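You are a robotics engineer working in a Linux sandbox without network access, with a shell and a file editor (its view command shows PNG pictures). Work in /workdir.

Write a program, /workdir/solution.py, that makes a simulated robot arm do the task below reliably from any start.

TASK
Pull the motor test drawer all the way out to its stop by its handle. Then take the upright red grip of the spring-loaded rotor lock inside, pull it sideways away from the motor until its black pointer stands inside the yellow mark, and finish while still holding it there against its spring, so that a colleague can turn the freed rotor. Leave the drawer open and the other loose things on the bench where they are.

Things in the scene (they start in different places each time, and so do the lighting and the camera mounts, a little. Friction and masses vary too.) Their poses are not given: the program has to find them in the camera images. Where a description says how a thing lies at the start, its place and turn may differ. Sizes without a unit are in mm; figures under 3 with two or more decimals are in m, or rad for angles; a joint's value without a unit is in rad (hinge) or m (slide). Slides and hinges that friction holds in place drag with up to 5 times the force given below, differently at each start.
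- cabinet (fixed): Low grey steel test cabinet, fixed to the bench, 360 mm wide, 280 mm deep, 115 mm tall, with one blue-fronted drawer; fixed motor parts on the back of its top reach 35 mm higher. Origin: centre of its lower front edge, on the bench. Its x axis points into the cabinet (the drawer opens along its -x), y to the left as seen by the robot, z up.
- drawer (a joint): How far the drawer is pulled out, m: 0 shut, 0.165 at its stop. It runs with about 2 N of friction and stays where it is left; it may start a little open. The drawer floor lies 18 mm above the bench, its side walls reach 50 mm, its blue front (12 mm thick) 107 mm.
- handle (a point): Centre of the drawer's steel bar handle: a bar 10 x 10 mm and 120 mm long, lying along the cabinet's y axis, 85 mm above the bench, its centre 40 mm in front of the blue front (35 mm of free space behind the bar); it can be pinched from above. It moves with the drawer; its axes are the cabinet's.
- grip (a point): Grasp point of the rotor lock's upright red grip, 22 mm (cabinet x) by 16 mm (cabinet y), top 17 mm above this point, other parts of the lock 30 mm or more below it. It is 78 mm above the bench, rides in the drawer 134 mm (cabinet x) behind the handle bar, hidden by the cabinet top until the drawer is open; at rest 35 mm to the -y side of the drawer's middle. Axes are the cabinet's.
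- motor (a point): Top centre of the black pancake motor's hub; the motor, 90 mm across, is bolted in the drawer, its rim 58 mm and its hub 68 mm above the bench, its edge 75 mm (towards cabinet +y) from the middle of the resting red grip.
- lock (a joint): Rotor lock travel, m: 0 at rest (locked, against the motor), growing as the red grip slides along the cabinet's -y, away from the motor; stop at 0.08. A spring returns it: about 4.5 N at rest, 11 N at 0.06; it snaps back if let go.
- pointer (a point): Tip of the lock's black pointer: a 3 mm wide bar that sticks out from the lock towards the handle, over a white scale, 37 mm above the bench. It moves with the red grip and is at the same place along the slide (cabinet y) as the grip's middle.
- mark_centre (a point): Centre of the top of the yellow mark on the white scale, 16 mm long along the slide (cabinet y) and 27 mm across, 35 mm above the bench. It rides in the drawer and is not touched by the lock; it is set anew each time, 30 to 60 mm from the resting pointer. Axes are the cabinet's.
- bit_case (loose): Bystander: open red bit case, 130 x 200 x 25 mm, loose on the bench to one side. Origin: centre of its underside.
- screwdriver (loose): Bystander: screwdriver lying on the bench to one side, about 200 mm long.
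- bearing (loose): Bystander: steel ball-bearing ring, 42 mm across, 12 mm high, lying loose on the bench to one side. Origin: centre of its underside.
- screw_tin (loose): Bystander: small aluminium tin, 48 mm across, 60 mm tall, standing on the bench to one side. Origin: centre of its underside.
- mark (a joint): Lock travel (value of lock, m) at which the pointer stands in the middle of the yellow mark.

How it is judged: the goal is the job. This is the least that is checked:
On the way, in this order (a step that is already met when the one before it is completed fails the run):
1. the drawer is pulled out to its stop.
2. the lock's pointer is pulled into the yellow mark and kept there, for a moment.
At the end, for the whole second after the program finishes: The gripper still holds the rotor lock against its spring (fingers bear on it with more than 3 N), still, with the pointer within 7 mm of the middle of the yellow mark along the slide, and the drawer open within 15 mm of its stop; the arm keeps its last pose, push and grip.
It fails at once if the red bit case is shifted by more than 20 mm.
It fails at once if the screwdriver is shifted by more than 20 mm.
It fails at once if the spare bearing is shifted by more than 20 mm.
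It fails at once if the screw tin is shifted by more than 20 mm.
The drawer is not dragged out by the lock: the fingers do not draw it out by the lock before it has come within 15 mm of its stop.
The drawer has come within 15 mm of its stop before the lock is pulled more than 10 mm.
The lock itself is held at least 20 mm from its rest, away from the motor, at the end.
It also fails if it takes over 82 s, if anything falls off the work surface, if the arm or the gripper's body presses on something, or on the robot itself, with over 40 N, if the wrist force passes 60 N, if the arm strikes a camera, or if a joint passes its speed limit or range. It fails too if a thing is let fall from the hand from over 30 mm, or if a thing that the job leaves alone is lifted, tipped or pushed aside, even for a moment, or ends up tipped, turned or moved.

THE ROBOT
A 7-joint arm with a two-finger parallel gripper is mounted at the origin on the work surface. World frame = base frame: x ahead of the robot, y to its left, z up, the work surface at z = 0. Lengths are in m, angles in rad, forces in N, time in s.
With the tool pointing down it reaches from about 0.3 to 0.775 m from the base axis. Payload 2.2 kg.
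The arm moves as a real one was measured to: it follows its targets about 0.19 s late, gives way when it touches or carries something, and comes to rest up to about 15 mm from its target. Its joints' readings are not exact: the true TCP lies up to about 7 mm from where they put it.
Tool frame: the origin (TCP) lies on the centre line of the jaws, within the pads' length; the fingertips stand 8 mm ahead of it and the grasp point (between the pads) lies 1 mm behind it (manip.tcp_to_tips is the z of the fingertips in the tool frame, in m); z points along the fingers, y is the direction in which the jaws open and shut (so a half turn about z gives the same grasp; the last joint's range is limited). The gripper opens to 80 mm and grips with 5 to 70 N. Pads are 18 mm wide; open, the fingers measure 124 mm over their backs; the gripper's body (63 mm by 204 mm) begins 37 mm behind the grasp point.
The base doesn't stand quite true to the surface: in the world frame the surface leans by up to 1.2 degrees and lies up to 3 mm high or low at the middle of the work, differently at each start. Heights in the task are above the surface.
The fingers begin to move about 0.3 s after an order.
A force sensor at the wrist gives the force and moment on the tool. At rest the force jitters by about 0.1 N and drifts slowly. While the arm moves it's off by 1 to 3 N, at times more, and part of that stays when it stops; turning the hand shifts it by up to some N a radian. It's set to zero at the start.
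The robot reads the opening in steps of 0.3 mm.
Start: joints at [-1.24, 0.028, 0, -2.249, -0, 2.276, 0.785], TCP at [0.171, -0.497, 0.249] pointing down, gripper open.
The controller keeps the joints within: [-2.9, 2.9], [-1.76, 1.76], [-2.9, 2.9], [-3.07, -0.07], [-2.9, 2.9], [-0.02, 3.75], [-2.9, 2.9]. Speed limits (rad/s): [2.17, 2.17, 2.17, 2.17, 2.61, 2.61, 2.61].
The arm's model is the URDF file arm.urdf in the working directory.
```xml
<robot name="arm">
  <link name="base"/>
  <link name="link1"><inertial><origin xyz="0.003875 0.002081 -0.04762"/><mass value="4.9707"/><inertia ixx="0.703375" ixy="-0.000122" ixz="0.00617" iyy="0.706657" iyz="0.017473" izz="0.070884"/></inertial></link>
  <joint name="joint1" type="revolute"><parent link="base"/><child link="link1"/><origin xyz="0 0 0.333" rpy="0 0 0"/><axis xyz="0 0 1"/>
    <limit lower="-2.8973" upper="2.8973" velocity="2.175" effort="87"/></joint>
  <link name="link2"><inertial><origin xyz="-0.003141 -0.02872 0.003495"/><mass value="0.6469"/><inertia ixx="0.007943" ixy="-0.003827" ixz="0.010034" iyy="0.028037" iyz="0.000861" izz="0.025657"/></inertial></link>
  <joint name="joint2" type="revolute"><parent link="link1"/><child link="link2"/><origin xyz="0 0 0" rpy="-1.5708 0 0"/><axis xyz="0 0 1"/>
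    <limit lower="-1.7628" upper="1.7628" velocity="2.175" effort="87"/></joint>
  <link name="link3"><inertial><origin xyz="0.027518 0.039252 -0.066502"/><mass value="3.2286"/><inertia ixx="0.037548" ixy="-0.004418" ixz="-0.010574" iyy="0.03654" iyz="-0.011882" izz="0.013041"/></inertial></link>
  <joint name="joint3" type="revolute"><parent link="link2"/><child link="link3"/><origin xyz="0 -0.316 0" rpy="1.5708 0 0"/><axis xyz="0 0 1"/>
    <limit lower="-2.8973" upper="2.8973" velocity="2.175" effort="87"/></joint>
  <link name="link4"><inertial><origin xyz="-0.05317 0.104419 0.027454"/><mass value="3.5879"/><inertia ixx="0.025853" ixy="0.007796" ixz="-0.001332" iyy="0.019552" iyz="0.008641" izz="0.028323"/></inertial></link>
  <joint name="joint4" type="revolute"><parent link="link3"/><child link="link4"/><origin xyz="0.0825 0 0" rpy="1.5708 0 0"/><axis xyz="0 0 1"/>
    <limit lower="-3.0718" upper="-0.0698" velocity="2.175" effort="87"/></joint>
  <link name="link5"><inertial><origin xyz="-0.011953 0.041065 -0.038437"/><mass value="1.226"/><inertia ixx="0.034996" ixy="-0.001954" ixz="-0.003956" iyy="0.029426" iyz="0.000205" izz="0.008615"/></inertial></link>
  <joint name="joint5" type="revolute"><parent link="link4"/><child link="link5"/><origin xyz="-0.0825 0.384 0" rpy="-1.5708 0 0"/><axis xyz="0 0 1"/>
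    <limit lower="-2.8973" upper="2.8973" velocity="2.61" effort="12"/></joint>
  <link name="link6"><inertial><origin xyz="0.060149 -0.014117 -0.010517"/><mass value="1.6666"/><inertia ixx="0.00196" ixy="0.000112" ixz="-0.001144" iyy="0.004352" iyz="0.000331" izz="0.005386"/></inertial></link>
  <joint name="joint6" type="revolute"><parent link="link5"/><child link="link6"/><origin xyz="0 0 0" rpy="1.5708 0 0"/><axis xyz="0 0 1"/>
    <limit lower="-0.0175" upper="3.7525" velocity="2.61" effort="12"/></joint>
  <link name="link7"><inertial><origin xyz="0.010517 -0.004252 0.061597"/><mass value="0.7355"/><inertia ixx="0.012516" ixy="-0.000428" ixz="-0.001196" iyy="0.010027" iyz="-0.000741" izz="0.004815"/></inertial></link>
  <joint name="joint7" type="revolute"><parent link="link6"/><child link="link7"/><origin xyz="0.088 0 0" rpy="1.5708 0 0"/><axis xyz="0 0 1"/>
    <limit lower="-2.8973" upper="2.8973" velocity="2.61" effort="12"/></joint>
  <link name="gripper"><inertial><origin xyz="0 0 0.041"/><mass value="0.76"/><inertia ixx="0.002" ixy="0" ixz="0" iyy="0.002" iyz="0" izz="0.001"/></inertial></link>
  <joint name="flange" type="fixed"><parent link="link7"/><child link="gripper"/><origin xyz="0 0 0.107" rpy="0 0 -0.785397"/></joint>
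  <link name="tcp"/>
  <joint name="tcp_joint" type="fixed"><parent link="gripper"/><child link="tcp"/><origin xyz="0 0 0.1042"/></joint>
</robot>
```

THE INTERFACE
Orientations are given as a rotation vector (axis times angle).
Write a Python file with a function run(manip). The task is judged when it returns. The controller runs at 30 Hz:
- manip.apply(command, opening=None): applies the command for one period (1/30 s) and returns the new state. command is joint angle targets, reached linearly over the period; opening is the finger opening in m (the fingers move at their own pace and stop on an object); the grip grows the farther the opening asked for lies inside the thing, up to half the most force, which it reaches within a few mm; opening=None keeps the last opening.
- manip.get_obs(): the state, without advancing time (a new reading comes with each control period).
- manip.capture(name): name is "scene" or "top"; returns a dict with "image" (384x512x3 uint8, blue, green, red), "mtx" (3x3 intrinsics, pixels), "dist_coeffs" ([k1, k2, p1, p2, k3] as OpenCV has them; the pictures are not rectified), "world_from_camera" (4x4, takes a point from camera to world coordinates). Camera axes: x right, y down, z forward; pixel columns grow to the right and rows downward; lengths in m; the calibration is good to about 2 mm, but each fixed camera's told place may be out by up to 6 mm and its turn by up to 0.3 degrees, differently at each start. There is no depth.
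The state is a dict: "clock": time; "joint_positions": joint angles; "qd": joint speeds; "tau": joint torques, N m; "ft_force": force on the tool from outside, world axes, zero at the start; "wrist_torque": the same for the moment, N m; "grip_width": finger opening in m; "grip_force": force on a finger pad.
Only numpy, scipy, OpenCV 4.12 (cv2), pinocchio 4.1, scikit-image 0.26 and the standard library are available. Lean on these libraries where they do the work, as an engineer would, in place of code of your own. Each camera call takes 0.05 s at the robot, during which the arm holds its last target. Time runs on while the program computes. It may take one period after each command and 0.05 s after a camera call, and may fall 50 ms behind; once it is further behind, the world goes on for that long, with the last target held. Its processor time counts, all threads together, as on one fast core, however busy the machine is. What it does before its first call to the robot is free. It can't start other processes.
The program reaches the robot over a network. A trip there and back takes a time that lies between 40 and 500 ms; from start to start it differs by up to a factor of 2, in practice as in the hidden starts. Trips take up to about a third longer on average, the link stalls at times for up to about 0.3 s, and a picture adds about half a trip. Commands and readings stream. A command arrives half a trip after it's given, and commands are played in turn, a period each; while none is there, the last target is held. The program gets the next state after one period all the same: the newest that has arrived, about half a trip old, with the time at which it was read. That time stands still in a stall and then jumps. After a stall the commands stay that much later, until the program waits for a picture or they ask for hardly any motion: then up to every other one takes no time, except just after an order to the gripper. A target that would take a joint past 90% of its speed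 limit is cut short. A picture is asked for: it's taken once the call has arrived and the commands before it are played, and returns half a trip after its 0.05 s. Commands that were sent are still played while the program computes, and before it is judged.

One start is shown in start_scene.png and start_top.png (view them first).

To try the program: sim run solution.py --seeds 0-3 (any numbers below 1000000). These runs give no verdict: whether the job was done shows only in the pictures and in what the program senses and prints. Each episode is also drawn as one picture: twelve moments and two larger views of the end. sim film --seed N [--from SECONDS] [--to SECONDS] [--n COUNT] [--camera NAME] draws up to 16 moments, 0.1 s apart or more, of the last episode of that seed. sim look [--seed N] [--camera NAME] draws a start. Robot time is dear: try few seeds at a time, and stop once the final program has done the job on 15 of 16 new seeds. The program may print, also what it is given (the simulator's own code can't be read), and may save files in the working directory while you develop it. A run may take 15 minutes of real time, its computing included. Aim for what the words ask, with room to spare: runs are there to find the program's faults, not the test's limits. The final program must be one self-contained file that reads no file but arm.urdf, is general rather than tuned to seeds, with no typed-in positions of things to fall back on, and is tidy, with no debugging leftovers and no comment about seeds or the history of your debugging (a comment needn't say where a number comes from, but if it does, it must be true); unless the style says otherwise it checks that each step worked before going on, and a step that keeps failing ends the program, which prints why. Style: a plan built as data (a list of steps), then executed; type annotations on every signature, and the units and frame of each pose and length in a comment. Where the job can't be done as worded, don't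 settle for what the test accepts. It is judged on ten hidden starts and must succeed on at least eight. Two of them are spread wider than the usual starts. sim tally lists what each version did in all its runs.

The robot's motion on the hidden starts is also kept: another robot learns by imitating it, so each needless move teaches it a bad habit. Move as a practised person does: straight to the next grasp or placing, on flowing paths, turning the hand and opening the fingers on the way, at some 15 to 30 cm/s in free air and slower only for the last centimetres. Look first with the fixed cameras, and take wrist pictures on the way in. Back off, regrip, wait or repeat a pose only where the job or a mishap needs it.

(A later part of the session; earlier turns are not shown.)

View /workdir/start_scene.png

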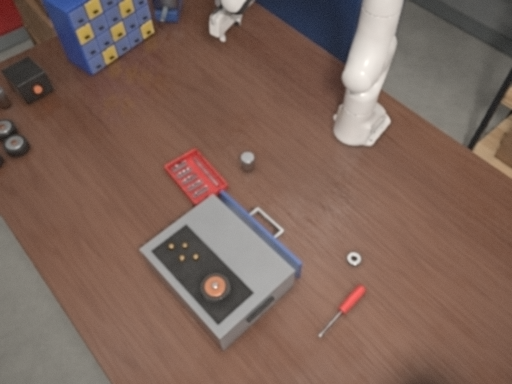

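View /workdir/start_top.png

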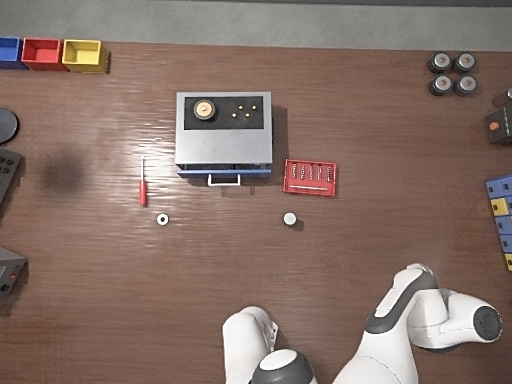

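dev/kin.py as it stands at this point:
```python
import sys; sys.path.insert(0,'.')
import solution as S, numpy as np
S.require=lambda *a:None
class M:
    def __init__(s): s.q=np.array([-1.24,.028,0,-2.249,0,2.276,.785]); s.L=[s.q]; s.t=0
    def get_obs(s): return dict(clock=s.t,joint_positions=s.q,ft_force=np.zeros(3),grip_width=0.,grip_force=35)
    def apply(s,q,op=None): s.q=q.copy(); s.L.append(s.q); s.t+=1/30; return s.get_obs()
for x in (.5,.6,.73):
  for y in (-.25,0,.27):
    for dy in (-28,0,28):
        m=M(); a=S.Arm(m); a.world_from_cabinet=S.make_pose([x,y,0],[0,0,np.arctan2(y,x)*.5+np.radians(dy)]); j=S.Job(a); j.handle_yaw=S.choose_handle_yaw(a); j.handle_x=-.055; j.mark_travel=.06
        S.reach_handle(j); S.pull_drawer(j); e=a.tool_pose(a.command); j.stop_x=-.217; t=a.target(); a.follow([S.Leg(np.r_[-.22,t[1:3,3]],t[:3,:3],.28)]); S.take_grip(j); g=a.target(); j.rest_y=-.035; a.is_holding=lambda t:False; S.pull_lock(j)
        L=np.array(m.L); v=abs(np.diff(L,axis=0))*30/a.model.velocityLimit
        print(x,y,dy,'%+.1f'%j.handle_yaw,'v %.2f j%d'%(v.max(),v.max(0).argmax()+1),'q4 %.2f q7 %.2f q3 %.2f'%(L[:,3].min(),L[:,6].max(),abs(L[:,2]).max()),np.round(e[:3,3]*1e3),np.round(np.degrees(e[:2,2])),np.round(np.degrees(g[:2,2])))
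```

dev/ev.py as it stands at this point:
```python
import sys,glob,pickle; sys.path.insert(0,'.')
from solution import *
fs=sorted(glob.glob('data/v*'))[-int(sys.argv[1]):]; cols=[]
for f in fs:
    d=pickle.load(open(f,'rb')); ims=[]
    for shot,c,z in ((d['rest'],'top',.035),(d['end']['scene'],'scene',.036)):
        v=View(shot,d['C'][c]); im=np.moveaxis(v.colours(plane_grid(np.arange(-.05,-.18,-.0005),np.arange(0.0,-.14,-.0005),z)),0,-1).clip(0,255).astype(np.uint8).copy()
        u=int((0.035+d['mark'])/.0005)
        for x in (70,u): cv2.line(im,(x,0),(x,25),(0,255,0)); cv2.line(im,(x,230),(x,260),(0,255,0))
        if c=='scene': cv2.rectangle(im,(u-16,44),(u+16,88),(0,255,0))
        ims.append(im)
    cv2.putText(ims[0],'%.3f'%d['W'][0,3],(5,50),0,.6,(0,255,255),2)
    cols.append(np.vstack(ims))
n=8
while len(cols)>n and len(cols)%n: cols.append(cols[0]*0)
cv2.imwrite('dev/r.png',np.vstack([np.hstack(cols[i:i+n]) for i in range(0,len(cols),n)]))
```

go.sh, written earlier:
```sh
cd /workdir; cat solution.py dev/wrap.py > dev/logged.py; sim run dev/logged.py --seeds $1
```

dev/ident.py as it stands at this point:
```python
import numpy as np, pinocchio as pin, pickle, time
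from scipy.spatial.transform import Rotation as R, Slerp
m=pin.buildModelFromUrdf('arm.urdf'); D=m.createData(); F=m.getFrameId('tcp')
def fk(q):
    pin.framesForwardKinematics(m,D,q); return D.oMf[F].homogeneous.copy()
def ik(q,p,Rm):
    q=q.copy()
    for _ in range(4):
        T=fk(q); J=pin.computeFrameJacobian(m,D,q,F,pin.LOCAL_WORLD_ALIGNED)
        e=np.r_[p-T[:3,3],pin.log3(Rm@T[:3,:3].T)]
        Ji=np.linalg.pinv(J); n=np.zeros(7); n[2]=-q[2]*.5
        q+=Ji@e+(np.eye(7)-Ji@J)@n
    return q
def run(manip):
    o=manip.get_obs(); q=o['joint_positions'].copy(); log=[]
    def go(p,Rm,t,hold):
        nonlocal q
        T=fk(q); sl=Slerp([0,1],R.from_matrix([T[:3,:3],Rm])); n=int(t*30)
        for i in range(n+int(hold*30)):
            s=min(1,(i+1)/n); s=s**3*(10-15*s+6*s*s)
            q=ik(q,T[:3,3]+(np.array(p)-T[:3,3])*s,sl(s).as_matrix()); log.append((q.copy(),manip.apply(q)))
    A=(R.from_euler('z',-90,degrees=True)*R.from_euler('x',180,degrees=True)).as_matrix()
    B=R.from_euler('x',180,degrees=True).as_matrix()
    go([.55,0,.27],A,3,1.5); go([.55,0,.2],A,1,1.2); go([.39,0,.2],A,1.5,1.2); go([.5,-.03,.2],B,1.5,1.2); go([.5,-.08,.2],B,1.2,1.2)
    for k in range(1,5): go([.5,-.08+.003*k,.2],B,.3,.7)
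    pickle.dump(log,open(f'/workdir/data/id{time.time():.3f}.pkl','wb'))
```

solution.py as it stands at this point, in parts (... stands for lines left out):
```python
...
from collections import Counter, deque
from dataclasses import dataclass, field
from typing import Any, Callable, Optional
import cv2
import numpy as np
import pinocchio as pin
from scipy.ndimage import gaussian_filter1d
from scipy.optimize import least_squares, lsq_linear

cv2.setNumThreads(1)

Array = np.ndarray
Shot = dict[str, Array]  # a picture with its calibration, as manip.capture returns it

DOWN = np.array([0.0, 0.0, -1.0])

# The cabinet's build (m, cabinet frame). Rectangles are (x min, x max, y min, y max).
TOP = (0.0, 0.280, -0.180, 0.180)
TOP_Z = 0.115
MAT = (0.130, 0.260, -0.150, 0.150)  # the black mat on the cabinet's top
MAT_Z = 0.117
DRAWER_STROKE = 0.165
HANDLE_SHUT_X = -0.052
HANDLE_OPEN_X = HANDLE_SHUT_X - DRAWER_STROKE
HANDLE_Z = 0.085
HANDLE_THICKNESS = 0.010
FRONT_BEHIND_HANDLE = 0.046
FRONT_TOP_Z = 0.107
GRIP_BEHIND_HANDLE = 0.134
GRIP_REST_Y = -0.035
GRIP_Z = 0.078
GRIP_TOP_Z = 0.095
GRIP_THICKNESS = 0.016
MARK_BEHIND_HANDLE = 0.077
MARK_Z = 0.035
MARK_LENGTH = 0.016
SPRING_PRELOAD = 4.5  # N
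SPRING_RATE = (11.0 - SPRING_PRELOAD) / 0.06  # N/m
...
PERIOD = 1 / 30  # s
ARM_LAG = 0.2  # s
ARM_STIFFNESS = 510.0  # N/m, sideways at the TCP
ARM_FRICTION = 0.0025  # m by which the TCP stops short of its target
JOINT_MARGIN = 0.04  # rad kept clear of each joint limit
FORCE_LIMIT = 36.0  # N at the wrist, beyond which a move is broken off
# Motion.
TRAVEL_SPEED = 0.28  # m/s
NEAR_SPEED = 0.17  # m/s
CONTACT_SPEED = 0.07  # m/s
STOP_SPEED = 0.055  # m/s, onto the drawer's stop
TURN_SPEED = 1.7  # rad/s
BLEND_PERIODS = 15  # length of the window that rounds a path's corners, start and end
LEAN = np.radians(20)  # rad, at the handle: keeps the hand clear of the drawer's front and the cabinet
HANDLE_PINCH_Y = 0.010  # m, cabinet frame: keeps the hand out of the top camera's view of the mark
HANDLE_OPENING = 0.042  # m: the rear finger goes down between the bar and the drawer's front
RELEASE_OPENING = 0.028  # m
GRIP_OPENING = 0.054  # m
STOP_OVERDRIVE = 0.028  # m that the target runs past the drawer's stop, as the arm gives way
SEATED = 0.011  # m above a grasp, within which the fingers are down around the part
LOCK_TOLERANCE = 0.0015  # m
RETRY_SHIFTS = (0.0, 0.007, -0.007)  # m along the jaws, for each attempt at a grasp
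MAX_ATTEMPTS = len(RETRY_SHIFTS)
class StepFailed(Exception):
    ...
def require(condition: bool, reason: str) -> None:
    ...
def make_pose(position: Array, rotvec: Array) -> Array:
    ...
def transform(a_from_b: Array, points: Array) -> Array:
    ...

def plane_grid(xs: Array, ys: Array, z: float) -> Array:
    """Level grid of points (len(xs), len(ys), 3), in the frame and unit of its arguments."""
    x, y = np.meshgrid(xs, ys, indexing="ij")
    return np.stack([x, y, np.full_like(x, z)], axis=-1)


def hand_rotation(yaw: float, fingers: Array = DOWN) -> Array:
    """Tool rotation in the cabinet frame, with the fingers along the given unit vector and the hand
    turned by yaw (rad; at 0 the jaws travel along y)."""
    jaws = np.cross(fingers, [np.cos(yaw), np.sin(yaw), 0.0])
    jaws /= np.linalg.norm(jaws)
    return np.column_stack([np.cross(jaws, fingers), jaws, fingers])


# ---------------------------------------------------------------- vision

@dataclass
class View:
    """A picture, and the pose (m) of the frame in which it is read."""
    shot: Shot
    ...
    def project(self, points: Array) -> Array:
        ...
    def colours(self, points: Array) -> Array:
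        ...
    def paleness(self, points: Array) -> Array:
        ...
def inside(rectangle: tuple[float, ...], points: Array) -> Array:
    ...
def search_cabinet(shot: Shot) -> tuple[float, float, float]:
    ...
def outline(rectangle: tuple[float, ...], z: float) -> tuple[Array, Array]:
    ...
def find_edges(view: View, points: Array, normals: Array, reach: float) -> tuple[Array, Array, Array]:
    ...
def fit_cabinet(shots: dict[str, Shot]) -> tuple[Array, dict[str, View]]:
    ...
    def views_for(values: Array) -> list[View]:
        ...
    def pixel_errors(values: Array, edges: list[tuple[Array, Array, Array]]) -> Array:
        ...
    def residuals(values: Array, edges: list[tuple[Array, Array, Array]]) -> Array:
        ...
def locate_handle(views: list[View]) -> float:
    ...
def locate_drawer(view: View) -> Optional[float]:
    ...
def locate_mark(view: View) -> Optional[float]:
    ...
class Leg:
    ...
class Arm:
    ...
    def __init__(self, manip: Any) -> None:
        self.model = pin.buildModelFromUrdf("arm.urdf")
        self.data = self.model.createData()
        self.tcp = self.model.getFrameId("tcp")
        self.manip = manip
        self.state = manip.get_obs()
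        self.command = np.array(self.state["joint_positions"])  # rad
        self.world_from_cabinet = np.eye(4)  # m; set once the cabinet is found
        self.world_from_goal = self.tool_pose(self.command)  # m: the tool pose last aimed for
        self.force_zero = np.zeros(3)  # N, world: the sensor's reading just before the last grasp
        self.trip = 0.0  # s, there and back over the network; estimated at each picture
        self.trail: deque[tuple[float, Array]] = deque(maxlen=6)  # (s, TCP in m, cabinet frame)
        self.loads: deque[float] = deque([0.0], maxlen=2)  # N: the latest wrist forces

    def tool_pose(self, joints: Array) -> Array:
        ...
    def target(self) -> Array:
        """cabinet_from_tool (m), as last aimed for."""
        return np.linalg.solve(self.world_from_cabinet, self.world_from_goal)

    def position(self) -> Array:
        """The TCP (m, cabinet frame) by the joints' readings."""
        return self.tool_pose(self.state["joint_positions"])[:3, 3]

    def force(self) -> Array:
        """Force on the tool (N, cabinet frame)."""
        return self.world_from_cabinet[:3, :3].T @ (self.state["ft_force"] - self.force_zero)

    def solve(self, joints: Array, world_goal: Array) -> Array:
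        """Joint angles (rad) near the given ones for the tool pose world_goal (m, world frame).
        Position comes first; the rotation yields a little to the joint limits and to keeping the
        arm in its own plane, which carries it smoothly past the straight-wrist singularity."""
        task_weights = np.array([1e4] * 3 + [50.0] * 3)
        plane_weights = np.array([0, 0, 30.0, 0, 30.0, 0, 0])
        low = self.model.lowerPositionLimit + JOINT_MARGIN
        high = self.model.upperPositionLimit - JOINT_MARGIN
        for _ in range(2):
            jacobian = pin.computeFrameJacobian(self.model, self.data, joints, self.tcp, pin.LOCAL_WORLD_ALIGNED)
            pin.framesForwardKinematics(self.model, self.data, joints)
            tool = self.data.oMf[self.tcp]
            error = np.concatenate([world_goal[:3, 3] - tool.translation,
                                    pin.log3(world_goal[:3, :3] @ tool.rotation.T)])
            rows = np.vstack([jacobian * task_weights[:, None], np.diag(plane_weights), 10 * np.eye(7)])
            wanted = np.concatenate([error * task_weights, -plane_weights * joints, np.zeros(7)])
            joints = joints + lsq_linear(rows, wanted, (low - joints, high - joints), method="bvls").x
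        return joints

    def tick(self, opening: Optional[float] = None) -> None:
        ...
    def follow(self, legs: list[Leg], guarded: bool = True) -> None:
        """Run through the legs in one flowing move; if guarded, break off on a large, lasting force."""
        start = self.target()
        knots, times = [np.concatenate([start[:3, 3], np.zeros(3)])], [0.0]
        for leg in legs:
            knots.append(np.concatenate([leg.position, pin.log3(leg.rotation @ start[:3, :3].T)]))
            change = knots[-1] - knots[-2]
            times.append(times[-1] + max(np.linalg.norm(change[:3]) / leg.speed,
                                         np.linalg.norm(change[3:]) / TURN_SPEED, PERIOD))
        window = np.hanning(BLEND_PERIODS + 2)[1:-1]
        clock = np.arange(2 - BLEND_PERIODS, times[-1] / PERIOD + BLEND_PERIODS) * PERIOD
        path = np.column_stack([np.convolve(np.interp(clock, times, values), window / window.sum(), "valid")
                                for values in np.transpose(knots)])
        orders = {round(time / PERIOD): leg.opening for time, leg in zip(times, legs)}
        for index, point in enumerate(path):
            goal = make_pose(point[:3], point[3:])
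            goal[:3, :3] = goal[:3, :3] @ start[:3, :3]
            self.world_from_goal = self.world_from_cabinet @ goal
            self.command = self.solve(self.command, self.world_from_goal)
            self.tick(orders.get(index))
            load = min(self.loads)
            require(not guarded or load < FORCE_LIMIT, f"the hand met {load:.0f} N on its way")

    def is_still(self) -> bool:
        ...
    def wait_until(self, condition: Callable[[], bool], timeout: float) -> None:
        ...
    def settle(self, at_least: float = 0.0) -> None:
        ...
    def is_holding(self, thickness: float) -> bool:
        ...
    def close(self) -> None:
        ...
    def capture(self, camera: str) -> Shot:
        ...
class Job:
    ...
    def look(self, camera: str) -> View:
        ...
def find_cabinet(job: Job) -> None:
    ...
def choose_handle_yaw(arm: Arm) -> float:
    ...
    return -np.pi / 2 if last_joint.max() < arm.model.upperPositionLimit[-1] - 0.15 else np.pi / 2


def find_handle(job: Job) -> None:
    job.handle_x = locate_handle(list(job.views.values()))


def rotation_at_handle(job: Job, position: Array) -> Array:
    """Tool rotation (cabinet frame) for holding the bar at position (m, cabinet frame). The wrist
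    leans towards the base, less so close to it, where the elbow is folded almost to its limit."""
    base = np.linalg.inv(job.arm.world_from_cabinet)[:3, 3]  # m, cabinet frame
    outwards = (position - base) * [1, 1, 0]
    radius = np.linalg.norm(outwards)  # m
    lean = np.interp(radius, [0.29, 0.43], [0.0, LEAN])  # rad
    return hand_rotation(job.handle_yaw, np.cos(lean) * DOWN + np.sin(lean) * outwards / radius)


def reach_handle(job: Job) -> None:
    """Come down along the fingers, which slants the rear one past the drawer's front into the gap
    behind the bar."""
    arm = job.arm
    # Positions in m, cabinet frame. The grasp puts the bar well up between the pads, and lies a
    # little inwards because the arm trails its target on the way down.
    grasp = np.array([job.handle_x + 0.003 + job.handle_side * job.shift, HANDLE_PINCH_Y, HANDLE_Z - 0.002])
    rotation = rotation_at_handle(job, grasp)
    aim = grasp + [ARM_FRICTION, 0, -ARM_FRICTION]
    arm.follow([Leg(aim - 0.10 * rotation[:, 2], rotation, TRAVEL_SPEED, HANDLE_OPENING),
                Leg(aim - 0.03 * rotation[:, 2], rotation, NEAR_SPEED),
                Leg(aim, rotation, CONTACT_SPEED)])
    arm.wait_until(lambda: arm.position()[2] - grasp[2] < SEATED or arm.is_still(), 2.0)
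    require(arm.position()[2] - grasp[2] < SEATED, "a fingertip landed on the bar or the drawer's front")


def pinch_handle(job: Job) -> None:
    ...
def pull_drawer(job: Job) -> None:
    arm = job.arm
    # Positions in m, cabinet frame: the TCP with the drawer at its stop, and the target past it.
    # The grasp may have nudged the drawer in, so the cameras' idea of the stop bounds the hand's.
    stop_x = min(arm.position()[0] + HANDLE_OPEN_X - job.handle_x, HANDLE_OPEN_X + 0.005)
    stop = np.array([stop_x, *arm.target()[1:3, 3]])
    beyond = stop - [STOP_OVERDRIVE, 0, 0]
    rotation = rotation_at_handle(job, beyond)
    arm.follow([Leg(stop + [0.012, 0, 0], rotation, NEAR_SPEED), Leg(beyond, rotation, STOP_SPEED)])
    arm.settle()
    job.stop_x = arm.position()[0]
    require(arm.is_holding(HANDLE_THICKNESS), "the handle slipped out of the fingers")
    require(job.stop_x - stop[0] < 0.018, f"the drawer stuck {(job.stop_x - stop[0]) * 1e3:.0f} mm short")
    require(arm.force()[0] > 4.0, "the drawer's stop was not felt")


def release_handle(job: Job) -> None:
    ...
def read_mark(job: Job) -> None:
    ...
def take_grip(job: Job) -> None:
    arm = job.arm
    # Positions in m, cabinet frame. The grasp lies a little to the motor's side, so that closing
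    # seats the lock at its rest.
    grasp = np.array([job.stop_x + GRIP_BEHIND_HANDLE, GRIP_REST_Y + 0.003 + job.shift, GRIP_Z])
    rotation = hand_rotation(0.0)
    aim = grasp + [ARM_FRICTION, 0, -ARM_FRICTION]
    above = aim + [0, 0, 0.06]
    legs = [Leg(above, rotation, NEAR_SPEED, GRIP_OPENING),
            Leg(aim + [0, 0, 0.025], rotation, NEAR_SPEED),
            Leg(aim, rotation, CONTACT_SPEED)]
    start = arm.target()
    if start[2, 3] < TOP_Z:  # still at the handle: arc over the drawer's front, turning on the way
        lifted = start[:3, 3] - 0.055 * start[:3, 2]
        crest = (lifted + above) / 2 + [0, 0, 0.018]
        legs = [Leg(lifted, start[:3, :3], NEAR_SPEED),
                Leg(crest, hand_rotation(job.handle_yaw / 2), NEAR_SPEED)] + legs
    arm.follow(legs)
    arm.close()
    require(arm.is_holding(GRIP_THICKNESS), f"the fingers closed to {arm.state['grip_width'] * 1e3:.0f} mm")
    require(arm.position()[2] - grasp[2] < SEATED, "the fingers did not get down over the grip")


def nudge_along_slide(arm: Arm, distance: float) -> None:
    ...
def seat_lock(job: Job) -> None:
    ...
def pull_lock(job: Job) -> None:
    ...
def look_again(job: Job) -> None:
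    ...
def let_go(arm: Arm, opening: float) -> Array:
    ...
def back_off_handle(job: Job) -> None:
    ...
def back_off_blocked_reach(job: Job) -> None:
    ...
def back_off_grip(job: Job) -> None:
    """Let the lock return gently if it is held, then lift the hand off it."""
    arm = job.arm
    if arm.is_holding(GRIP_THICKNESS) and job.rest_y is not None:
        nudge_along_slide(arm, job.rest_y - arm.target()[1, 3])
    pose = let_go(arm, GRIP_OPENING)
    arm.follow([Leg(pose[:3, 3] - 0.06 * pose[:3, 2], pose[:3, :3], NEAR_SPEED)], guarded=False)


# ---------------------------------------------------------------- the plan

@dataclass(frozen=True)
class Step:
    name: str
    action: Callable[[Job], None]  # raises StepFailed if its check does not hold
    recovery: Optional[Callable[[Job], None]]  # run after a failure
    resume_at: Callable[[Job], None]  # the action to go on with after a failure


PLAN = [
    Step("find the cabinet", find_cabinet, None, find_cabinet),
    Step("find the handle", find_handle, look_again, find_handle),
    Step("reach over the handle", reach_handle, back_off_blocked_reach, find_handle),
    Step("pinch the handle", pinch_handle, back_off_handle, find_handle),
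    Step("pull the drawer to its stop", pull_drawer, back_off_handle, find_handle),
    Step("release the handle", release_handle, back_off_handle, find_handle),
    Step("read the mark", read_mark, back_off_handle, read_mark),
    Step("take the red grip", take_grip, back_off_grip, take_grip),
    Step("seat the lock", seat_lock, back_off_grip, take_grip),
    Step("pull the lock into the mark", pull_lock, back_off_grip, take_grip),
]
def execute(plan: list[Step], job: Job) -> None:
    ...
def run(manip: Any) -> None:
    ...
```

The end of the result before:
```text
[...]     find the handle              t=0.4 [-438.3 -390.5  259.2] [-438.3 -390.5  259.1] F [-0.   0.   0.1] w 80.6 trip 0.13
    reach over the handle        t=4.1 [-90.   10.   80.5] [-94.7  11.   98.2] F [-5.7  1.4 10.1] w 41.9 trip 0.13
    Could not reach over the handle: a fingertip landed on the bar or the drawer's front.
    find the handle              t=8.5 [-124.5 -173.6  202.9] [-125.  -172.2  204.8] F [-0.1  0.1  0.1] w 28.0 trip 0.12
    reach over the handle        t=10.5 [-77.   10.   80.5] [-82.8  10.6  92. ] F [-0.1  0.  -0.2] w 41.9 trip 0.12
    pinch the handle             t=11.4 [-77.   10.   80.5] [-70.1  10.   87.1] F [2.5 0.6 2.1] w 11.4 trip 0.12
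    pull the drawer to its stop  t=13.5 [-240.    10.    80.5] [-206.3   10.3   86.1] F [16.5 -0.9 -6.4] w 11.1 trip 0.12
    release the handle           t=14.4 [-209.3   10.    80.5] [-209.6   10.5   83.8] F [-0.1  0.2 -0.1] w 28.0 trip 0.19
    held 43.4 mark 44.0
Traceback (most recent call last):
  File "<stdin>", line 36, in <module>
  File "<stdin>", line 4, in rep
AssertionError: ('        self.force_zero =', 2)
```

```bash
cd /workdir; python3 - <<'E' && python3 dev/kin.py
s=open('solution.py').read()
def rep(a,b):
    global s
    assert s.count(a)==1,(a,s.count(a)); s=s.replace(a,b)
def between(a,b,new):
    global s
    i=s.index(a); j=s.index(b,i); s=s[:i]+new+s[j:]
between("def hand_down(","# ------",'''def hand_rotation(yaw: float, fingers: Array = DOWN) -> Array:
    """Tool rotation in the cabinet frame, with the fingers along the given unit vector and the hand
    turned by yaw (rad; at 0 the jaws travel along y)."""
    jaws = np.cross(fingers, [np.cos(yaw), np.sin(yaw), 0.0])
    jaws /= np.linalg.norm(jaws)
    return np.column_stack([np.cross(jaws, fingers), jaws, fingers])


''')
rep("from scipy.spatial.transform import Rotation\n","")
rep("# The cabinet's build","DOWN = np.array([0.0, 0.0, -1.0])\n\n# The cabinet's build")
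between("def lean_at(","def reach_handle",'''def rotation_at_handle(job: Job, position: Array) -> Array:
    """Tool rotation (cabinet frame) for holding the bar at position (m, cabinet frame). The wrist
    leans towards the base, less so close to it, where the elbow is folded almost to its limit."""
    base = np.linalg.inv(job.arm.world_from_cabinet)[:3, 3]  # m, cabinet frame
    outwards = (position - base) * [1, 1, 0]
    radius = np.linalg.norm(outwards)  # m
    lean = np.interp(radius, [0.29, 0.43], [0.0, LEAN])  # rad
    return hand_rotation(job.handle_yaw, np.cos(lean) * DOWN + np.sin(lean) * outwards / radius)


''')
rep("hand_down(job.handle_yaw, lean_at(arm, grasp))","rotation_at_handle(job, grasp)")
rep("hand_down(job.handle_yaw, lean_at(arm, beyond))","rotation_at_handle(job, beyond)")
rep("hand_down(0.0, 0.0)","hand_rotation(0.0)")
rep("hand_down(job.handle_yaw / 2, 0.0)","hand_rotation(job.handle_yaw / 2)")
rep("job.handle_x + 0.004","job.handle_x + 0.003")
rep("LEAN = np.radians(20)  # towards the robot: keeps the hand clear of the drawer's front and the cabinet","LEAN = np.radians(20)  # rad, at the handle: keeps the hand clear of the drawer's front and the cabinet")
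rep('''        self.force_zero = np.zeros''','''        self.world_from_goal = self.tool_pose(self.command)  # m: the tool pose last aimed for
        self.force_zero = np.zeros''')
rep('''as last commanded."""
        return self.tool_pose(self.command)''','''as last aimed for."""
        return np.linalg.solve(self.world_from_cabinet, self.world_from_goal)''')
rep("def solve(self, joints: Array, goal: Array, iterations: int = 2)","def solve(self, joints: Array, world_goal: Array)")
rep("for the tool pose goal (m, cabinet frame).","for the tool pose world_goal (m, world frame).")
rep("        world_goal = self.world_from_cabinet @ goal\n","")
rep("for _ in range(iterations):","for _ in range(2):")
rep("            self.command = self.solve(self.command, goal)","            self.world_from_goal = self.world_from_cabinet @ goal\n            self.command = self.solve(self.command, self.world_from_goal)")
open('solution.py','w').write(s)
E
```

```text
0.5 -0.25 -28 +1.6 v 0.58 j7 q4 -2.98 q7 1.02 q3 0.01 [-240.   10.   81.] [6. 3.] [-0. -0.]
0.5 -0.25 0 -1.6 v 0.65 j7 q4 -3.00 q7 2.13 q3 0.02 [-240.   10.   81.] [ 5. -2.] [-0.  0.]
0.5 -0.25 28 -1.6 v 0.57 j7 q4 -2.88 q7 1.62 q3 0.01 [-240.   10.   81.] [  7. -14.] [-0. -0.]
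0.5 0 -28 +1.6 v 0.53 j7 q4 -3.01 q7 1.30 q3 0.02 [-240.   10.   81.] [2. 3.] [-0.  0.]
0.5 0 0 -1.6 v 0.70 j7 q4 -3.03 q7 2.39 q3 0.06 [-240.   10.   80.] [-10.  -0.] [ 0. -0.]
0.5 0 28 -1.6 v 0.60 j7 q4 -3.03 q7 1.86 q3 0.05 [-240.   10.   80.] [ 1. -1.] [-0.  0.]
0.5 0.27 -28 +1.6 v 0.53 j7 q4 -3.03 q7 1.58 q3 0.04 [-240.   10.   81.] [ 8. 18.] [-0. -0.]
0.5 0.27 0 +1.6 v 0.58 j7 q4 -3.03 q7 1.01 q3 0.03 [-240.   10.   81.] [7. 3.] [-0.  0.]
0.5 0.27 28 -1.6 v 0.64 j7 q4 -3.02 q7 2.13 q3 0.07 [-240.   10.   81.] [ 6. -2.] [-0.  0.]
0.6 -0.25 -28 +1.6 v 0.57 j7 q4 -2.81 q7 1.06 q3 0.01 [-240.   10.   81.] [17.  9.] [-0.  0.]
0.6 -0.25 0 -1.6 v 0.64 j7 q4 -2.84 q7 2.17 q3 0.01 [-240.   10.   81.] [17. -5.] [-0. -0.]
0.6 -0.25 28 -1.6 v 0.57 j7 q4 -2.68 q7 1.66 q3 0.01 [-240.   10.   81.] [ 11. -16.] [-0.  0.]
0.6 0 -28 +1.6 v 0.56 j7 q4 -2.86 q7 1.29 q3 0.01 [-240.   10.   81.] [12. 12.] [-0.  0.]
0.6 0 0 -1.6 v 0.68 j7 q4 -2.94 q7 2.38 q3 0.04 [-240.   10.   81.] [10.  0.] [ 0. -0.]
0.6 0 28 -1.6 v 0.59 j7 q4 -2.87 q7 1.87 q3 0.03 [-240.   10.   81.] [ 11. -10.] [-0. -0.]
0.6 0.27 -28 +1.6 v 0.55 j7 q4 -2.94 q7 1.53 q3 0.02 [-240.   10.   81.] [10. 17.] [-0.  0.]
0.6 0.27 0 -1.6 v 0.70 j7 q4 -2.88 q7 2.69 q3 0.06 [-240.   10.   81.] [18.  7.] [ 0. -0.]
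0.6 0.27 28 -1.6 v 0.62 j7 q4 -2.87 q7 2.09 q3 0.05 [-240.   10.   81.] [18. -8.] [0. 0.]
0.73 -0.25 -28 +1.6 v 0.58 j7 q4 -2.42 q7 1.10 q3 0.01 [-240.   10.   81.] [17.  9.] [-0.  0.]
0.73 -0.25 0 -1.6 v 0.63 j7 q4 -2.48 q7 2.20 q3 0.02 [-240.   10.   81.] [19. -4.] [-0. -0.]
0.73 -0.25 28 -1.6 v 0.58 j7 q4 -2.34 q7 1.70 q3 0.02 [-240.   10.   81.] [ 12. -15.] [-0.  0.]
0.73 0 -28 +1.6 v 0.57 j7 q4 -2.61 q7 1.29 q3 0.01 [-240.   10.   81.] [15. 13.] [-0.  0.]
0.73 0 0 -1.6 v 0.66 j7 q4 -2.62 q7 2.38 q3 0.02 [-240.   10.   81.] [20.  0.] [-0. -0.]
0.73 0 28 -1.6 v 0.59 j7 q4 -2.54 q7 1.87 q3 0.01 [-240.   10.   81.] [ 15. -12.] [-0.  0.]
0.73 0.27 -28 +1.6 v 0.57 j7 q4 -2.78 q7 1.49 q3 0.01 [-240.   10.   81.] [12. 16.] [-0. -0.]
0.73 0.27 0 -1.6 v 0.67 j7 q4 -2.71 q7 2.61 q3 0.04 [-240.   10.   81.] [19.  5.] [ 0. -0.]
0.73 0.27 28 -1.6 v 0.61 j7 q4 -2.70 q7 2.06 q3 0.03 [-240.   10.   81.] [18. -8.] [-0.  0.]
```

```bash
cd /workdir; bash dev/go.sh 200-215 > dev/c.txt;  grep -E "seed.*(ran|fail|err)|peaks|Could|Error|held|^ *cab" dev/c.txt | sed 's/(forces.*limit)//'; python3 dev/ev.py 16
cat > dev/sum.py <<'E'
import sys,glob,pickle; sys.path.insert(0,'.')
from solution import *
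for f in sorted(glob.glob('data/v*'))[-16:]:
    d=pickle.load(open(f,'rb')); L=d['log']; m=dict(d['marks'])
    class M:
        def get_obs(s): return L[0][1]
    a=Arm(M()); a.world_from_cabinet=d['W']; P=lambda i:a.tool_pose(L[i][1]['joint_positions'])[:3,3]*1e3
    def free(i0,i1,w): return max(np.linalg.norm(o['ft_force']) for q,o,_ in L[i0:i1] if o['grip_width']>w), max(o['grip_force'] for q,o,_ in L[i0:i1] if o['grip_width']>w)
    e=m['pull the lock into the mark']
    print('%.3f'%d['W'][0,3],'reach F %.1f pad %.1f'%free(70,m['pinch the handle'],.041),'| transit F %.1f pad %.1f'%free(m['read the mark']+10,m['take the red grip'],.027 if 0 else .053),'| stop %.1f'%P(m['pull the drawer to its stop']-1)[0],'| pushed in %.1f'%(P(-1)[0]-P(m['take the red grip']-1)[0]),'| drift %.2f'%np.linalg.norm(P(-1)-P(e-1)),'err %.1f'%((d['held']-d['mark'])*1e3),'lockpull ticks',e-m['seat the lock'],'pics',len(d['pics'])-2,'t %.1f'%L[e-1][1]['clock'])
E
python3 dev/sum.py
```

View /workdir/dev/r.png

```text
seed 200: ran (16.8 s, 0.08 s of it while the program computed)
  peaks : {'wrist_N': 17.57, 'joint_speed': 0.56}
    held 55.0 mark 55.5
    cab [0.618 0.086 0.004] [ -0.4  -0.9 -11.1] hx -0.064 drawer 0.16599999999999998 after1s [-79.1 -88.   78.9]
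seed 201: ran (16.54 s, 0.1 s of it while the program computed)
  peaks : {'wrist_N': 18.58, 'joint_speed': 0.66}
    held 35.8 mark 35.8
    cab [ 0.575 -0.057 -0.004] [ 0.2 -0.5  3. ] hx -0.056 drawer 0.16699999999999998 after1s [-78.4 -74.9  79.2]
seed 202: ran (16.06 s, 0.1 s of it while the program computed)
  peaks : {'wrist_N': 17.72, 'joint_speed': 0.61}
    held 51.8 mark 52.3
    cab [ 0.637 -0.037 -0.003] [-0.   0.   6.5] hx -0.0805 drawer 0.16699999999999998 after1s [-80.3 -88.4  79.4]
seed 203: ran (17.05 s, 0.09 s of it while the program computed)
  peaks : {'wrist_N': 19.86, 'joint_speed': 0.64}
    held 52.6 mark 53.0
    cab [ 0.662 -0.089  0.004] [-0.4 -0.4 -9.2] hx -0.0605 drawer 0.16699999999999998 after1s [-81.9 -95.3  79.5]
seed 204: ran (16.33 s, 0.08 s of it while the program computed)
  peaks : {'wrist_N': 17.91, 'joint_speed': 0.57}
    held 50.8 mark 50.5
    cab [ 0.592  0.085 -0.002] [ 0.3  0.  -9.6] hx -0.0755 drawer 0.16599999999999998 after1s [-79.1 -83.7  79. ]
seed 205: ran (17.14 s, 0.11 s of it while the program computed)
  peaks : {'wrist_N': 18.62, 'joint_speed': 0.62}
    held 42.5 mark 43.8
    cab [ 0.656 -0.171 -0.002] [ -0.2  -0.3 -10.7] hx -0.0675 drawer 0.16499999999999998 after1s [-78.2 -80.6  79.4]
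seed 206: ran (15.97 s, 0.07 s of it while the program computed)
  peaks : {'wrist_N': 19.71, 'joint_speed': 0.69}
    held 39.0 mark 38.3
    cab [ 0.606  0.028 -0.003] [-0.3 -0.5 -6.2] hx -0.0765 drawer 0.16599999999999998 after1s [-76.4 -76.3  78.9]
seed 207: ran (16.1 s, 0.08 s of it while the program computed)
  peaks : {'wrist_N': 19.84, 'joint_speed': 0.63}
    held 44.0 mark 44.3
    cab [ 0.582 -0.111 -0.001] [-0.4  0.8  2.5] hx -0.0545 drawer 0.16599999999999998 after1s [-74.4 -81.7  79.3]
seed 208: ran (16.57 s, 0.08 s of it while the program computed)
  peaks : {'wrist_N': 19.0, 'joint_speed': 0.67}
    held 50.5 mark 49.8
    cab [ 0.623  0.129 -0.001] [0.2 0.4 1.4] hx -0.0905 drawer 0.16699999999999998 after1s [-77.  -88.5  79. ]
seed 209: ran (16.26 s, 0.09 s of it while the program computed)
  peaks : {'wrist_N': 17.3, 'joint_speed': 0.55}
    held 36.0 mark 36.5
    cab [ 0.614  0.063 -0.002] [ -0.7   0.7 -16.8] hx -0.073 drawer 0.16699999999999998 after1s [-78.6 -69.   78.9]
seed 210: ran (16.24 s, 0.08 s of it while the program computed)
  peaks : {'wrist_N': 18.14, 'joint_speed': 0.63}
    held 34.6 mark 35.0
    cab [ 0.636 -0.033 -0.004] [-0.9  0.1  4.1] hx -0.072 drawer 0.16699999999999998 after1s [-78.  -68.4  79.5]
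seed 211: ran (16.7 s, 0.08 s of it while the program computed)
  peaks : {'wrist_N': 22.52, 'joint_speed': 0.67}
    held 46.2 mark 46.0
    cab [ 0.583  0.04  -0.002] [0.1 0.4 4.9] hx -0.062 drawer 0.16499999999999998 after1s [-74.5 -81.3  79.1]
seed 212: ran (16.16 s, 0.11 s of it while the program computed)
  peaks : {'wrist_N': 18.51, 'joint_speed': 0.65}
    held 43.5 mark 43.3
    cab [0.59  0.013 0.004] [-0.6 -0.9  9.7] hx -0.065 drawer 0.16499999999999998 after1s [-78.  -82.3  79.3]
seed 213: ran (16.42 s, 0.09 s of it while the program computed)
  peaks : {'wrist_N': 19.03, 'joint_speed': 0.69}
    held 38.5 mark 38.0
    cab [ 0.608  0.108 -0.001] [-0.1 -0.6 -3.5] hx -0.0885 drawer 0.16699999999999998 after1s [-76.6 -75.9  78.8]
seed 214: ran (16.34 s, 0.09 s of it while the program computed)
  peaks : {'wrist_N': 13.33, 'joint_speed': 0.6}
    held 53.0 mark 52.3
    cab [ 0.571 -0.127 -0.   ] [ 0.5 -0.1 13.8] hx -0.0855 drawer 0.16699999999999998 after1s [-78.3 -91.2  79.8]
seed 215: ran (16.99 s, 0.08 s of it while the program computed)
  peaks : {'wrist_N': 17.42, 'joint_speed': 0.61}
    held 46.2 mark 45.8
    cab [ 0.593 -0.079 -0.005] [-0.3  0.8 12. ] hx -0.054 drawer 0.16499999999999998 after1s [-81.3 -89.8  79.6]
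0.637 reach F 2.6 pad 0.0 | transit F 2.0 pad 0.0 | stop -214.0 | pushed in -0.5 | drift 0.01 err -0.5 lockpull ticks 59 pics 3 t 13.2
0.575 reach F 2.6 pad 0.0 | transit F 2.2 pad 0.0 | stop -212.7 | pushed in -0.3 | drift 0.00 err 0.0 lockpull ticks 53 pics 3 t 13.5
0.618 reach F 3.3 pad 0.0 | transit F 2.0 pad 0.0 | stop -212.7 | pushed in -0.1 | drift 0.02 err -0.5 lockpull ticks 60 pics 3 t 13.7
0.662 reach F 2.4 pad 0.0 | transit F 1.9 pad 0.0 | stop -214.3 | pushed in -0.5 | drift 0.01 err -0.4 lockpull ticks 64 pics 3 t 14.0
0.606 reach F 2.0 pad 0.0 | transit F 2.0 pad 0.0 | stop -210.3 | pushed in -0.1 | drift 0.01 err 0.7 lockpull ticks 52 pics 3 t 13.1
0.592 reach F 3.2 pad 0.0 | transit F 2.4 pad 0.0 | stop -214.6 | pushed in 1.4 | drift 0.01 err 0.3 lockpull ticks 56 pics 3 t 13.4
0.656 reach F 2.5 pad 0.0 | transit F 2.4 pad 0.0 | stop -211.0 | pushed in -0.4 | drift 0.01 err -1.2 lockpull ticks 59 pics 3 t 14.0
0.582 reach F 2.7 pad 0.0 | transit F 2.9 pad 0.0 | stop -208.0 | pushed in -0.3 | drift 0.00 err -0.2 lockpull ticks 56 pics 3 t 13.1
0.623 reach F 2.6 pad 0.0 | transit F 4.1 pad 0.0 | stop -213.2 | pushed in 2.1 | drift 0.01 err 0.8 lockpull ticks 58 pics 3 t 13.7
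0.614 reach F 2.5 pad 0.0 | transit F 2.3 pad 0.0 | stop -213.7 | pushed in 1.5 | drift 0.01 err -0.6 lockpull ticks 50 pics 3 t 13.3
0.636 reach F 3.1 pad 0.0 | transit F 2.9 pad 0.0 | stop -211.6 | pushed in -0.4 | drift 0.01 err -0.4 lockpull ticks 49 pics 3 t 13.3
0.583 reach F 2.7 pad 0.0 | transit F 2.2 pad 0.0 | stop -208.0 | pushed in -0.4 | drift 0.00 err 0.2 lockpull ticks 59 pics 3 t 13.8
0.590 reach F 1.8 pad 0.0 | transit F 2.1 pad 0.0 | stop -212.1 | pushed in -0.3 | drift 0.00 err 0.3 lockpull ticks 55 pics 3 t 13.3
0.571 reach F 2.2 pad 0.0 | transit F 2.8 pad 0.0 | stop -212.2 | pushed in -0.6 | drift 0.01 err 0.8 lockpull ticks 62 pics 3 t 13.2
0.608 reach F 2.8 pad 0.0 | transit F 2.4 pad 0.0 | stop -210.5 | pushed in -0.1 | drift 0.01 err 0.5 lockpull ticks 53 pics 3 t 13.5
0.593 reach F 2.7 pad 0.0 | transit F 1.7 pad 0.0 | stop -214.8 | pushed in -0.5 | drift 0.01 err 0.5 lockpull ticks 67 pics 3 t 14.0
```

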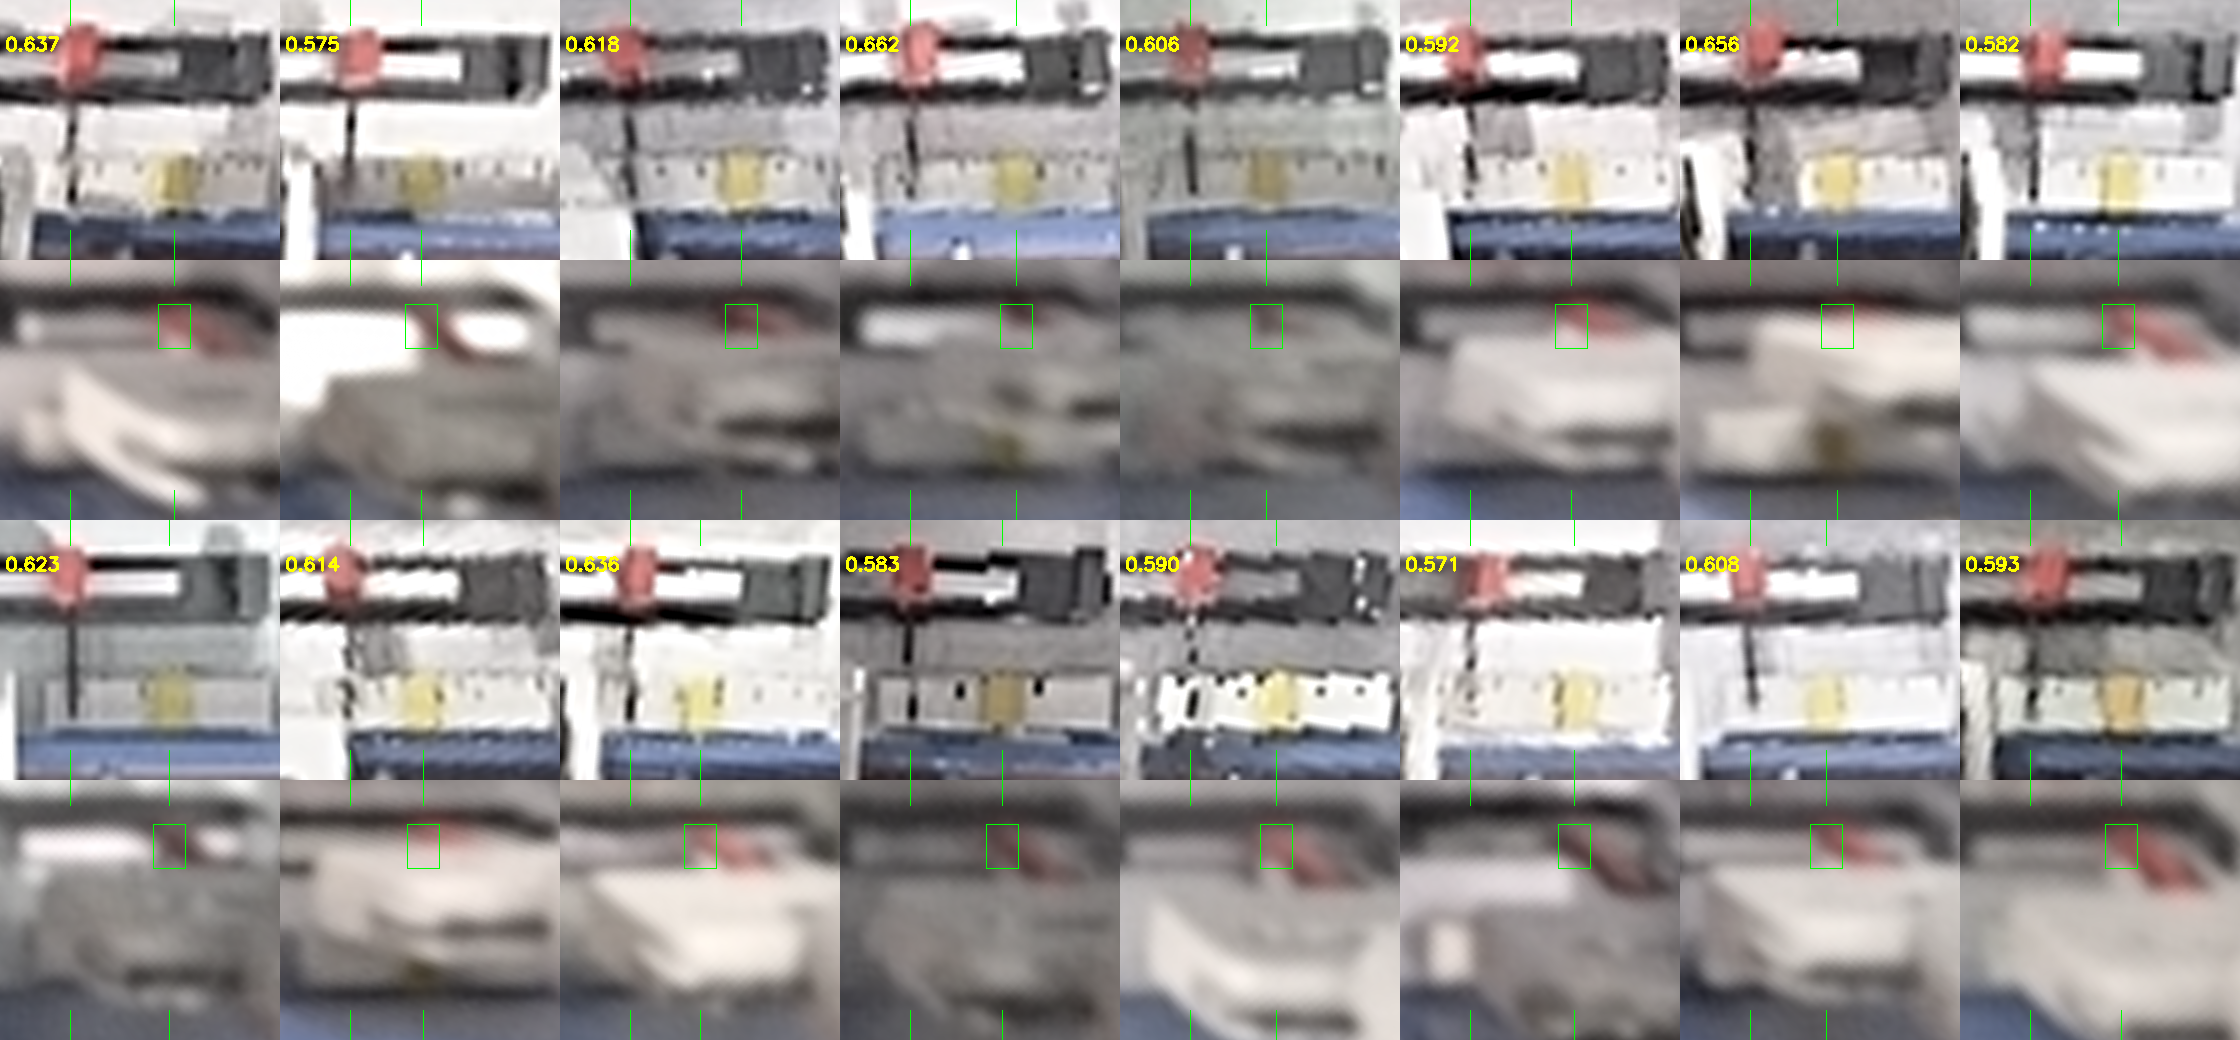

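```bash
cd /workdir; sim run solution.py --seeds 300-301; sim tally | tail -8; python3 - <<'E'
import ast,re
s=open('solution.py').read(); t=ast.parse(s)
print('unused',[n for n in set(re.findall(r'^([A-Z_]+) =',s,re.M))|{f.name for f in ast.walk(t) if isinstance(f,ast.FunctionDef)} if len(re.findall(r'\b'+n+r'\b',s))<2])
print('unannotated',[f.name for f in ast.walk(t) if isinstance(f,ast.FunctionDef) and (f.returns is None or any(a.annotation is None and a.arg!='self' for a in f.args.args))])
print(len(s.splitlines()),max(map(len,s.splitlines())))
E
sed -n '/^# -* recoveries/,$p' solution.py
```

```text
seed 300: ran (15.88 s, 0.08 s of it while the program computed)
  peaks (forces smoothed over 0.04 s; joint_speed as a share of its limit): {'wrist_N': 19.2, 'joint_speed': 0.67}
  printed:
    Holding the lock 56.6 mm out; the mark is at 56.3 mm.
seed 301: ran (14.31 s, 0.1 s of it while the program computed)
  peaks (forces smoothed over 0.04 s; joint_speed as a share of its limit): {'wrist_N': 16.06, 'joint_speed': 0.57}
  printed:
    Holding the lock 46.9 mm out; the mark is at 46.3 mm.
seed 300 drawn, picture: /workdir/pics/film_67_300.png
seed 301 drawn, picture: /workdir/pics/film_67_301.png
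2 run
version 13, dev/outward.py: 1 runs, on seeds 110; peak wrist force 20 N, highest fall 0 mm, largest shift of a thing to be left alone 0 mm
version 14, dev/logged.py: 1 runs, on seeds 110; peak wrist force 20 N, highest fall 0 mm, largest shift of a thing to be left alone 0 mm
version 15, dev/inward.py: 1 runs, on seeds 9; peak wrist force 16 N, highest fall 0 mm, largest shift of a thing to be left alone 0 mm
version 16, dev/logged.py: 1 runs, on seeds 110; peak wrist force 19 N, highest fall 0 mm, largest shift of a thing to be left alone 0 mm
version 17, dev/inward2.py: 1 runs, on seeds 9; peak wrist force 20 N, highest fall 0 mm, largest shift of a thing to be left alone 0 mm
version 18, dev/outward.py: 1 runs, on seeds 110; peak wrist force 19 N, highest fall 0 mm, largest shift of a thing to be left alone 0 mm
version 19, dev/logged.py: 16 runs, on seeds 200-215; peak wrist force 22 N, highest fall 0 mm, largest shift of a thing to be left alone 0 mm
version 20, solution.py as it stands: 2 runs, on seeds 300-301; peak wrist force 19 N, highest fall 0 mm, largest shift of a thing to be left alone 0 mm
unused ['__init__']
unannotated []
688 113
# ---------------------------------------------------------------- recoveries

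def look_again(job: Job) -> None:
    for camera in job.views:
        job.look(camera)


def let_go(arm: Arm, opening: float) -> Array:
    """Take the load off the hand and open it to opening (m). Returns cabinet_from_tool (m)."""
    arm.follow([Leg(arm.position(), arm.target()[:3, :3], CONTACT_SPEED)], guarded=False)
    arm.tick(opening)
    arm.settle(0.6)
    return arm.target()


def back_off_handle(job: Job) -> None:
    """Lift the hand off the handle and out of the cameras' way, and take new pictures."""
    pose = let_go(job.arm, RELEASE_OPENING)
    if pose[2, 3] < TOP_Z + 0.03:
        lifted = pose[:3, 3] - 0.09 * pose[:3, 2]  # m, cabinet frame
        job.arm.follow([Leg(lifted, pose[:3, :3], NEAR_SPEED),
                        Leg(lifted + [0, -0.19, 0.02], pose[:3, :3], TRAVEL_SPEED)], guarded=False)
        job.arm.settle()
    look_again(job)


def back_off_blocked_reach(job: Job) -> None:
    """Aim the next reach inwards if the fingertip stands at the height of the bar, outwards if at
    that of the drawer's front. It may have dragged the drawer, so back off and look again."""
    if job.shift == 0:
        hand = job.arm.tool_pose(job.arm.state["joint_positions"])
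        tips = transform(hand, np.array([[0, side * HANDLE_OPENING / 2, job.arm.manip.tcp_to_tips]
                                         for side in (-1, 1)]))  # m, cabinet frame
        rear_tip_z = tips[tips[:, 0].argmax(), 2]
        bar_top_z = HANDLE_Z + HANDLE_THICKNESS / 2
        job.handle_side = 1.0 if rear_tip_z < (bar_top_z + FRONT_TOP_Z) / 2 + 0.004 else -1.0
    back_off_handle(job)


def back_off_grip(job: Job) -> None:
    """Let the lock return gently if it is held, then lift the hand off it."""
    arm = job.arm
    if arm.is_holding(GRIP_THICKNESS) and job.rest_y is not None:
        nudge_along_slide(arm, job.rest_y - arm.target()[1, 3])
    pose = let_go(arm, GRIP_OPENING)
    arm.follow([Leg(pose[:3, 3] - 0.06 * pose[:3, 2], pose[:3, :3], NEAR_SPEED)], guarded=False)


# ---------------------------------------------------------------- the plan

@dataclass(frozen=True)
class Step:
    name: str
    action: Callable[[Job], None]  # raises StepFailed if its check does not hold
    recovery: Optional[Callable[[Job], None]]  # run after a failure
    resume_at: Callable[[Job], None]  # the action to go on with after a failure


PLAN = [
    Step("find the cabinet", find_cabinet, None, find_cabinet),
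    Step("find the handle", find_handle, look_again, find_handle),
    Step("reach over the handle", reach_handle, back_off_blocked_reach, find_handle),
    Step("pinch the handle", pinch_handle, back_off_handle, find_handle),
    Step("pull the drawer to its stop", pull_drawer, back_off_handle, find_handle),
    Step("release the handle", release_handle, back_off_handle, find_handle),
    Step("read the mark", read_mark, back_off_handle, read_mark),
    Step("take the red grip", take_grip, back_off_grip, take_grip),
    Step("seat the lock", seat_lock, back_off_grip, take_grip),
    Step("pull the lock into the mark", pull_lock, back_off_grip, take_grip),
]


def execute(plan: list[Step], job: Job) -> None:
    """Run the steps in turn, recovering from failures; raises StepFailed if one keeps failing."""
    failures: Counter[str] = Counter()
    actions = [step.action for step in plan]
    index = 0
    while index < len(plan):
        step = plan[index]
        job.shift = RETRY_SHIFTS[failures[step.name]]
        try:
            step.action(job)
            index += 1
        except StepFailed as failure:
            failures[step.name] += 1
            print(f"Could not {step.name}: {failure}.")
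            require(failures[step.name] < MAX_ATTEMPTS, f"'{step.name}' failed {MAX_ATTEMPTS} times")
            if step.recovery is not None:
                step.recovery(job)
            index = actions.index(step.resume_at)


def run(manip: Any) -> None:
    job = Job(Arm(manip))
    try:
        execute(PLAN, job)
    except StepFailed as failure:
        print(f"Giving up: {failure}.")
        return
    held = job.rest_y - job.arm.position()[1]  # m along the slide
    print(f"Holding the lock {held * 1e3:.1f} mm out; the mark is at {job.mark_travel * 1e3:.1f} mm.")
```

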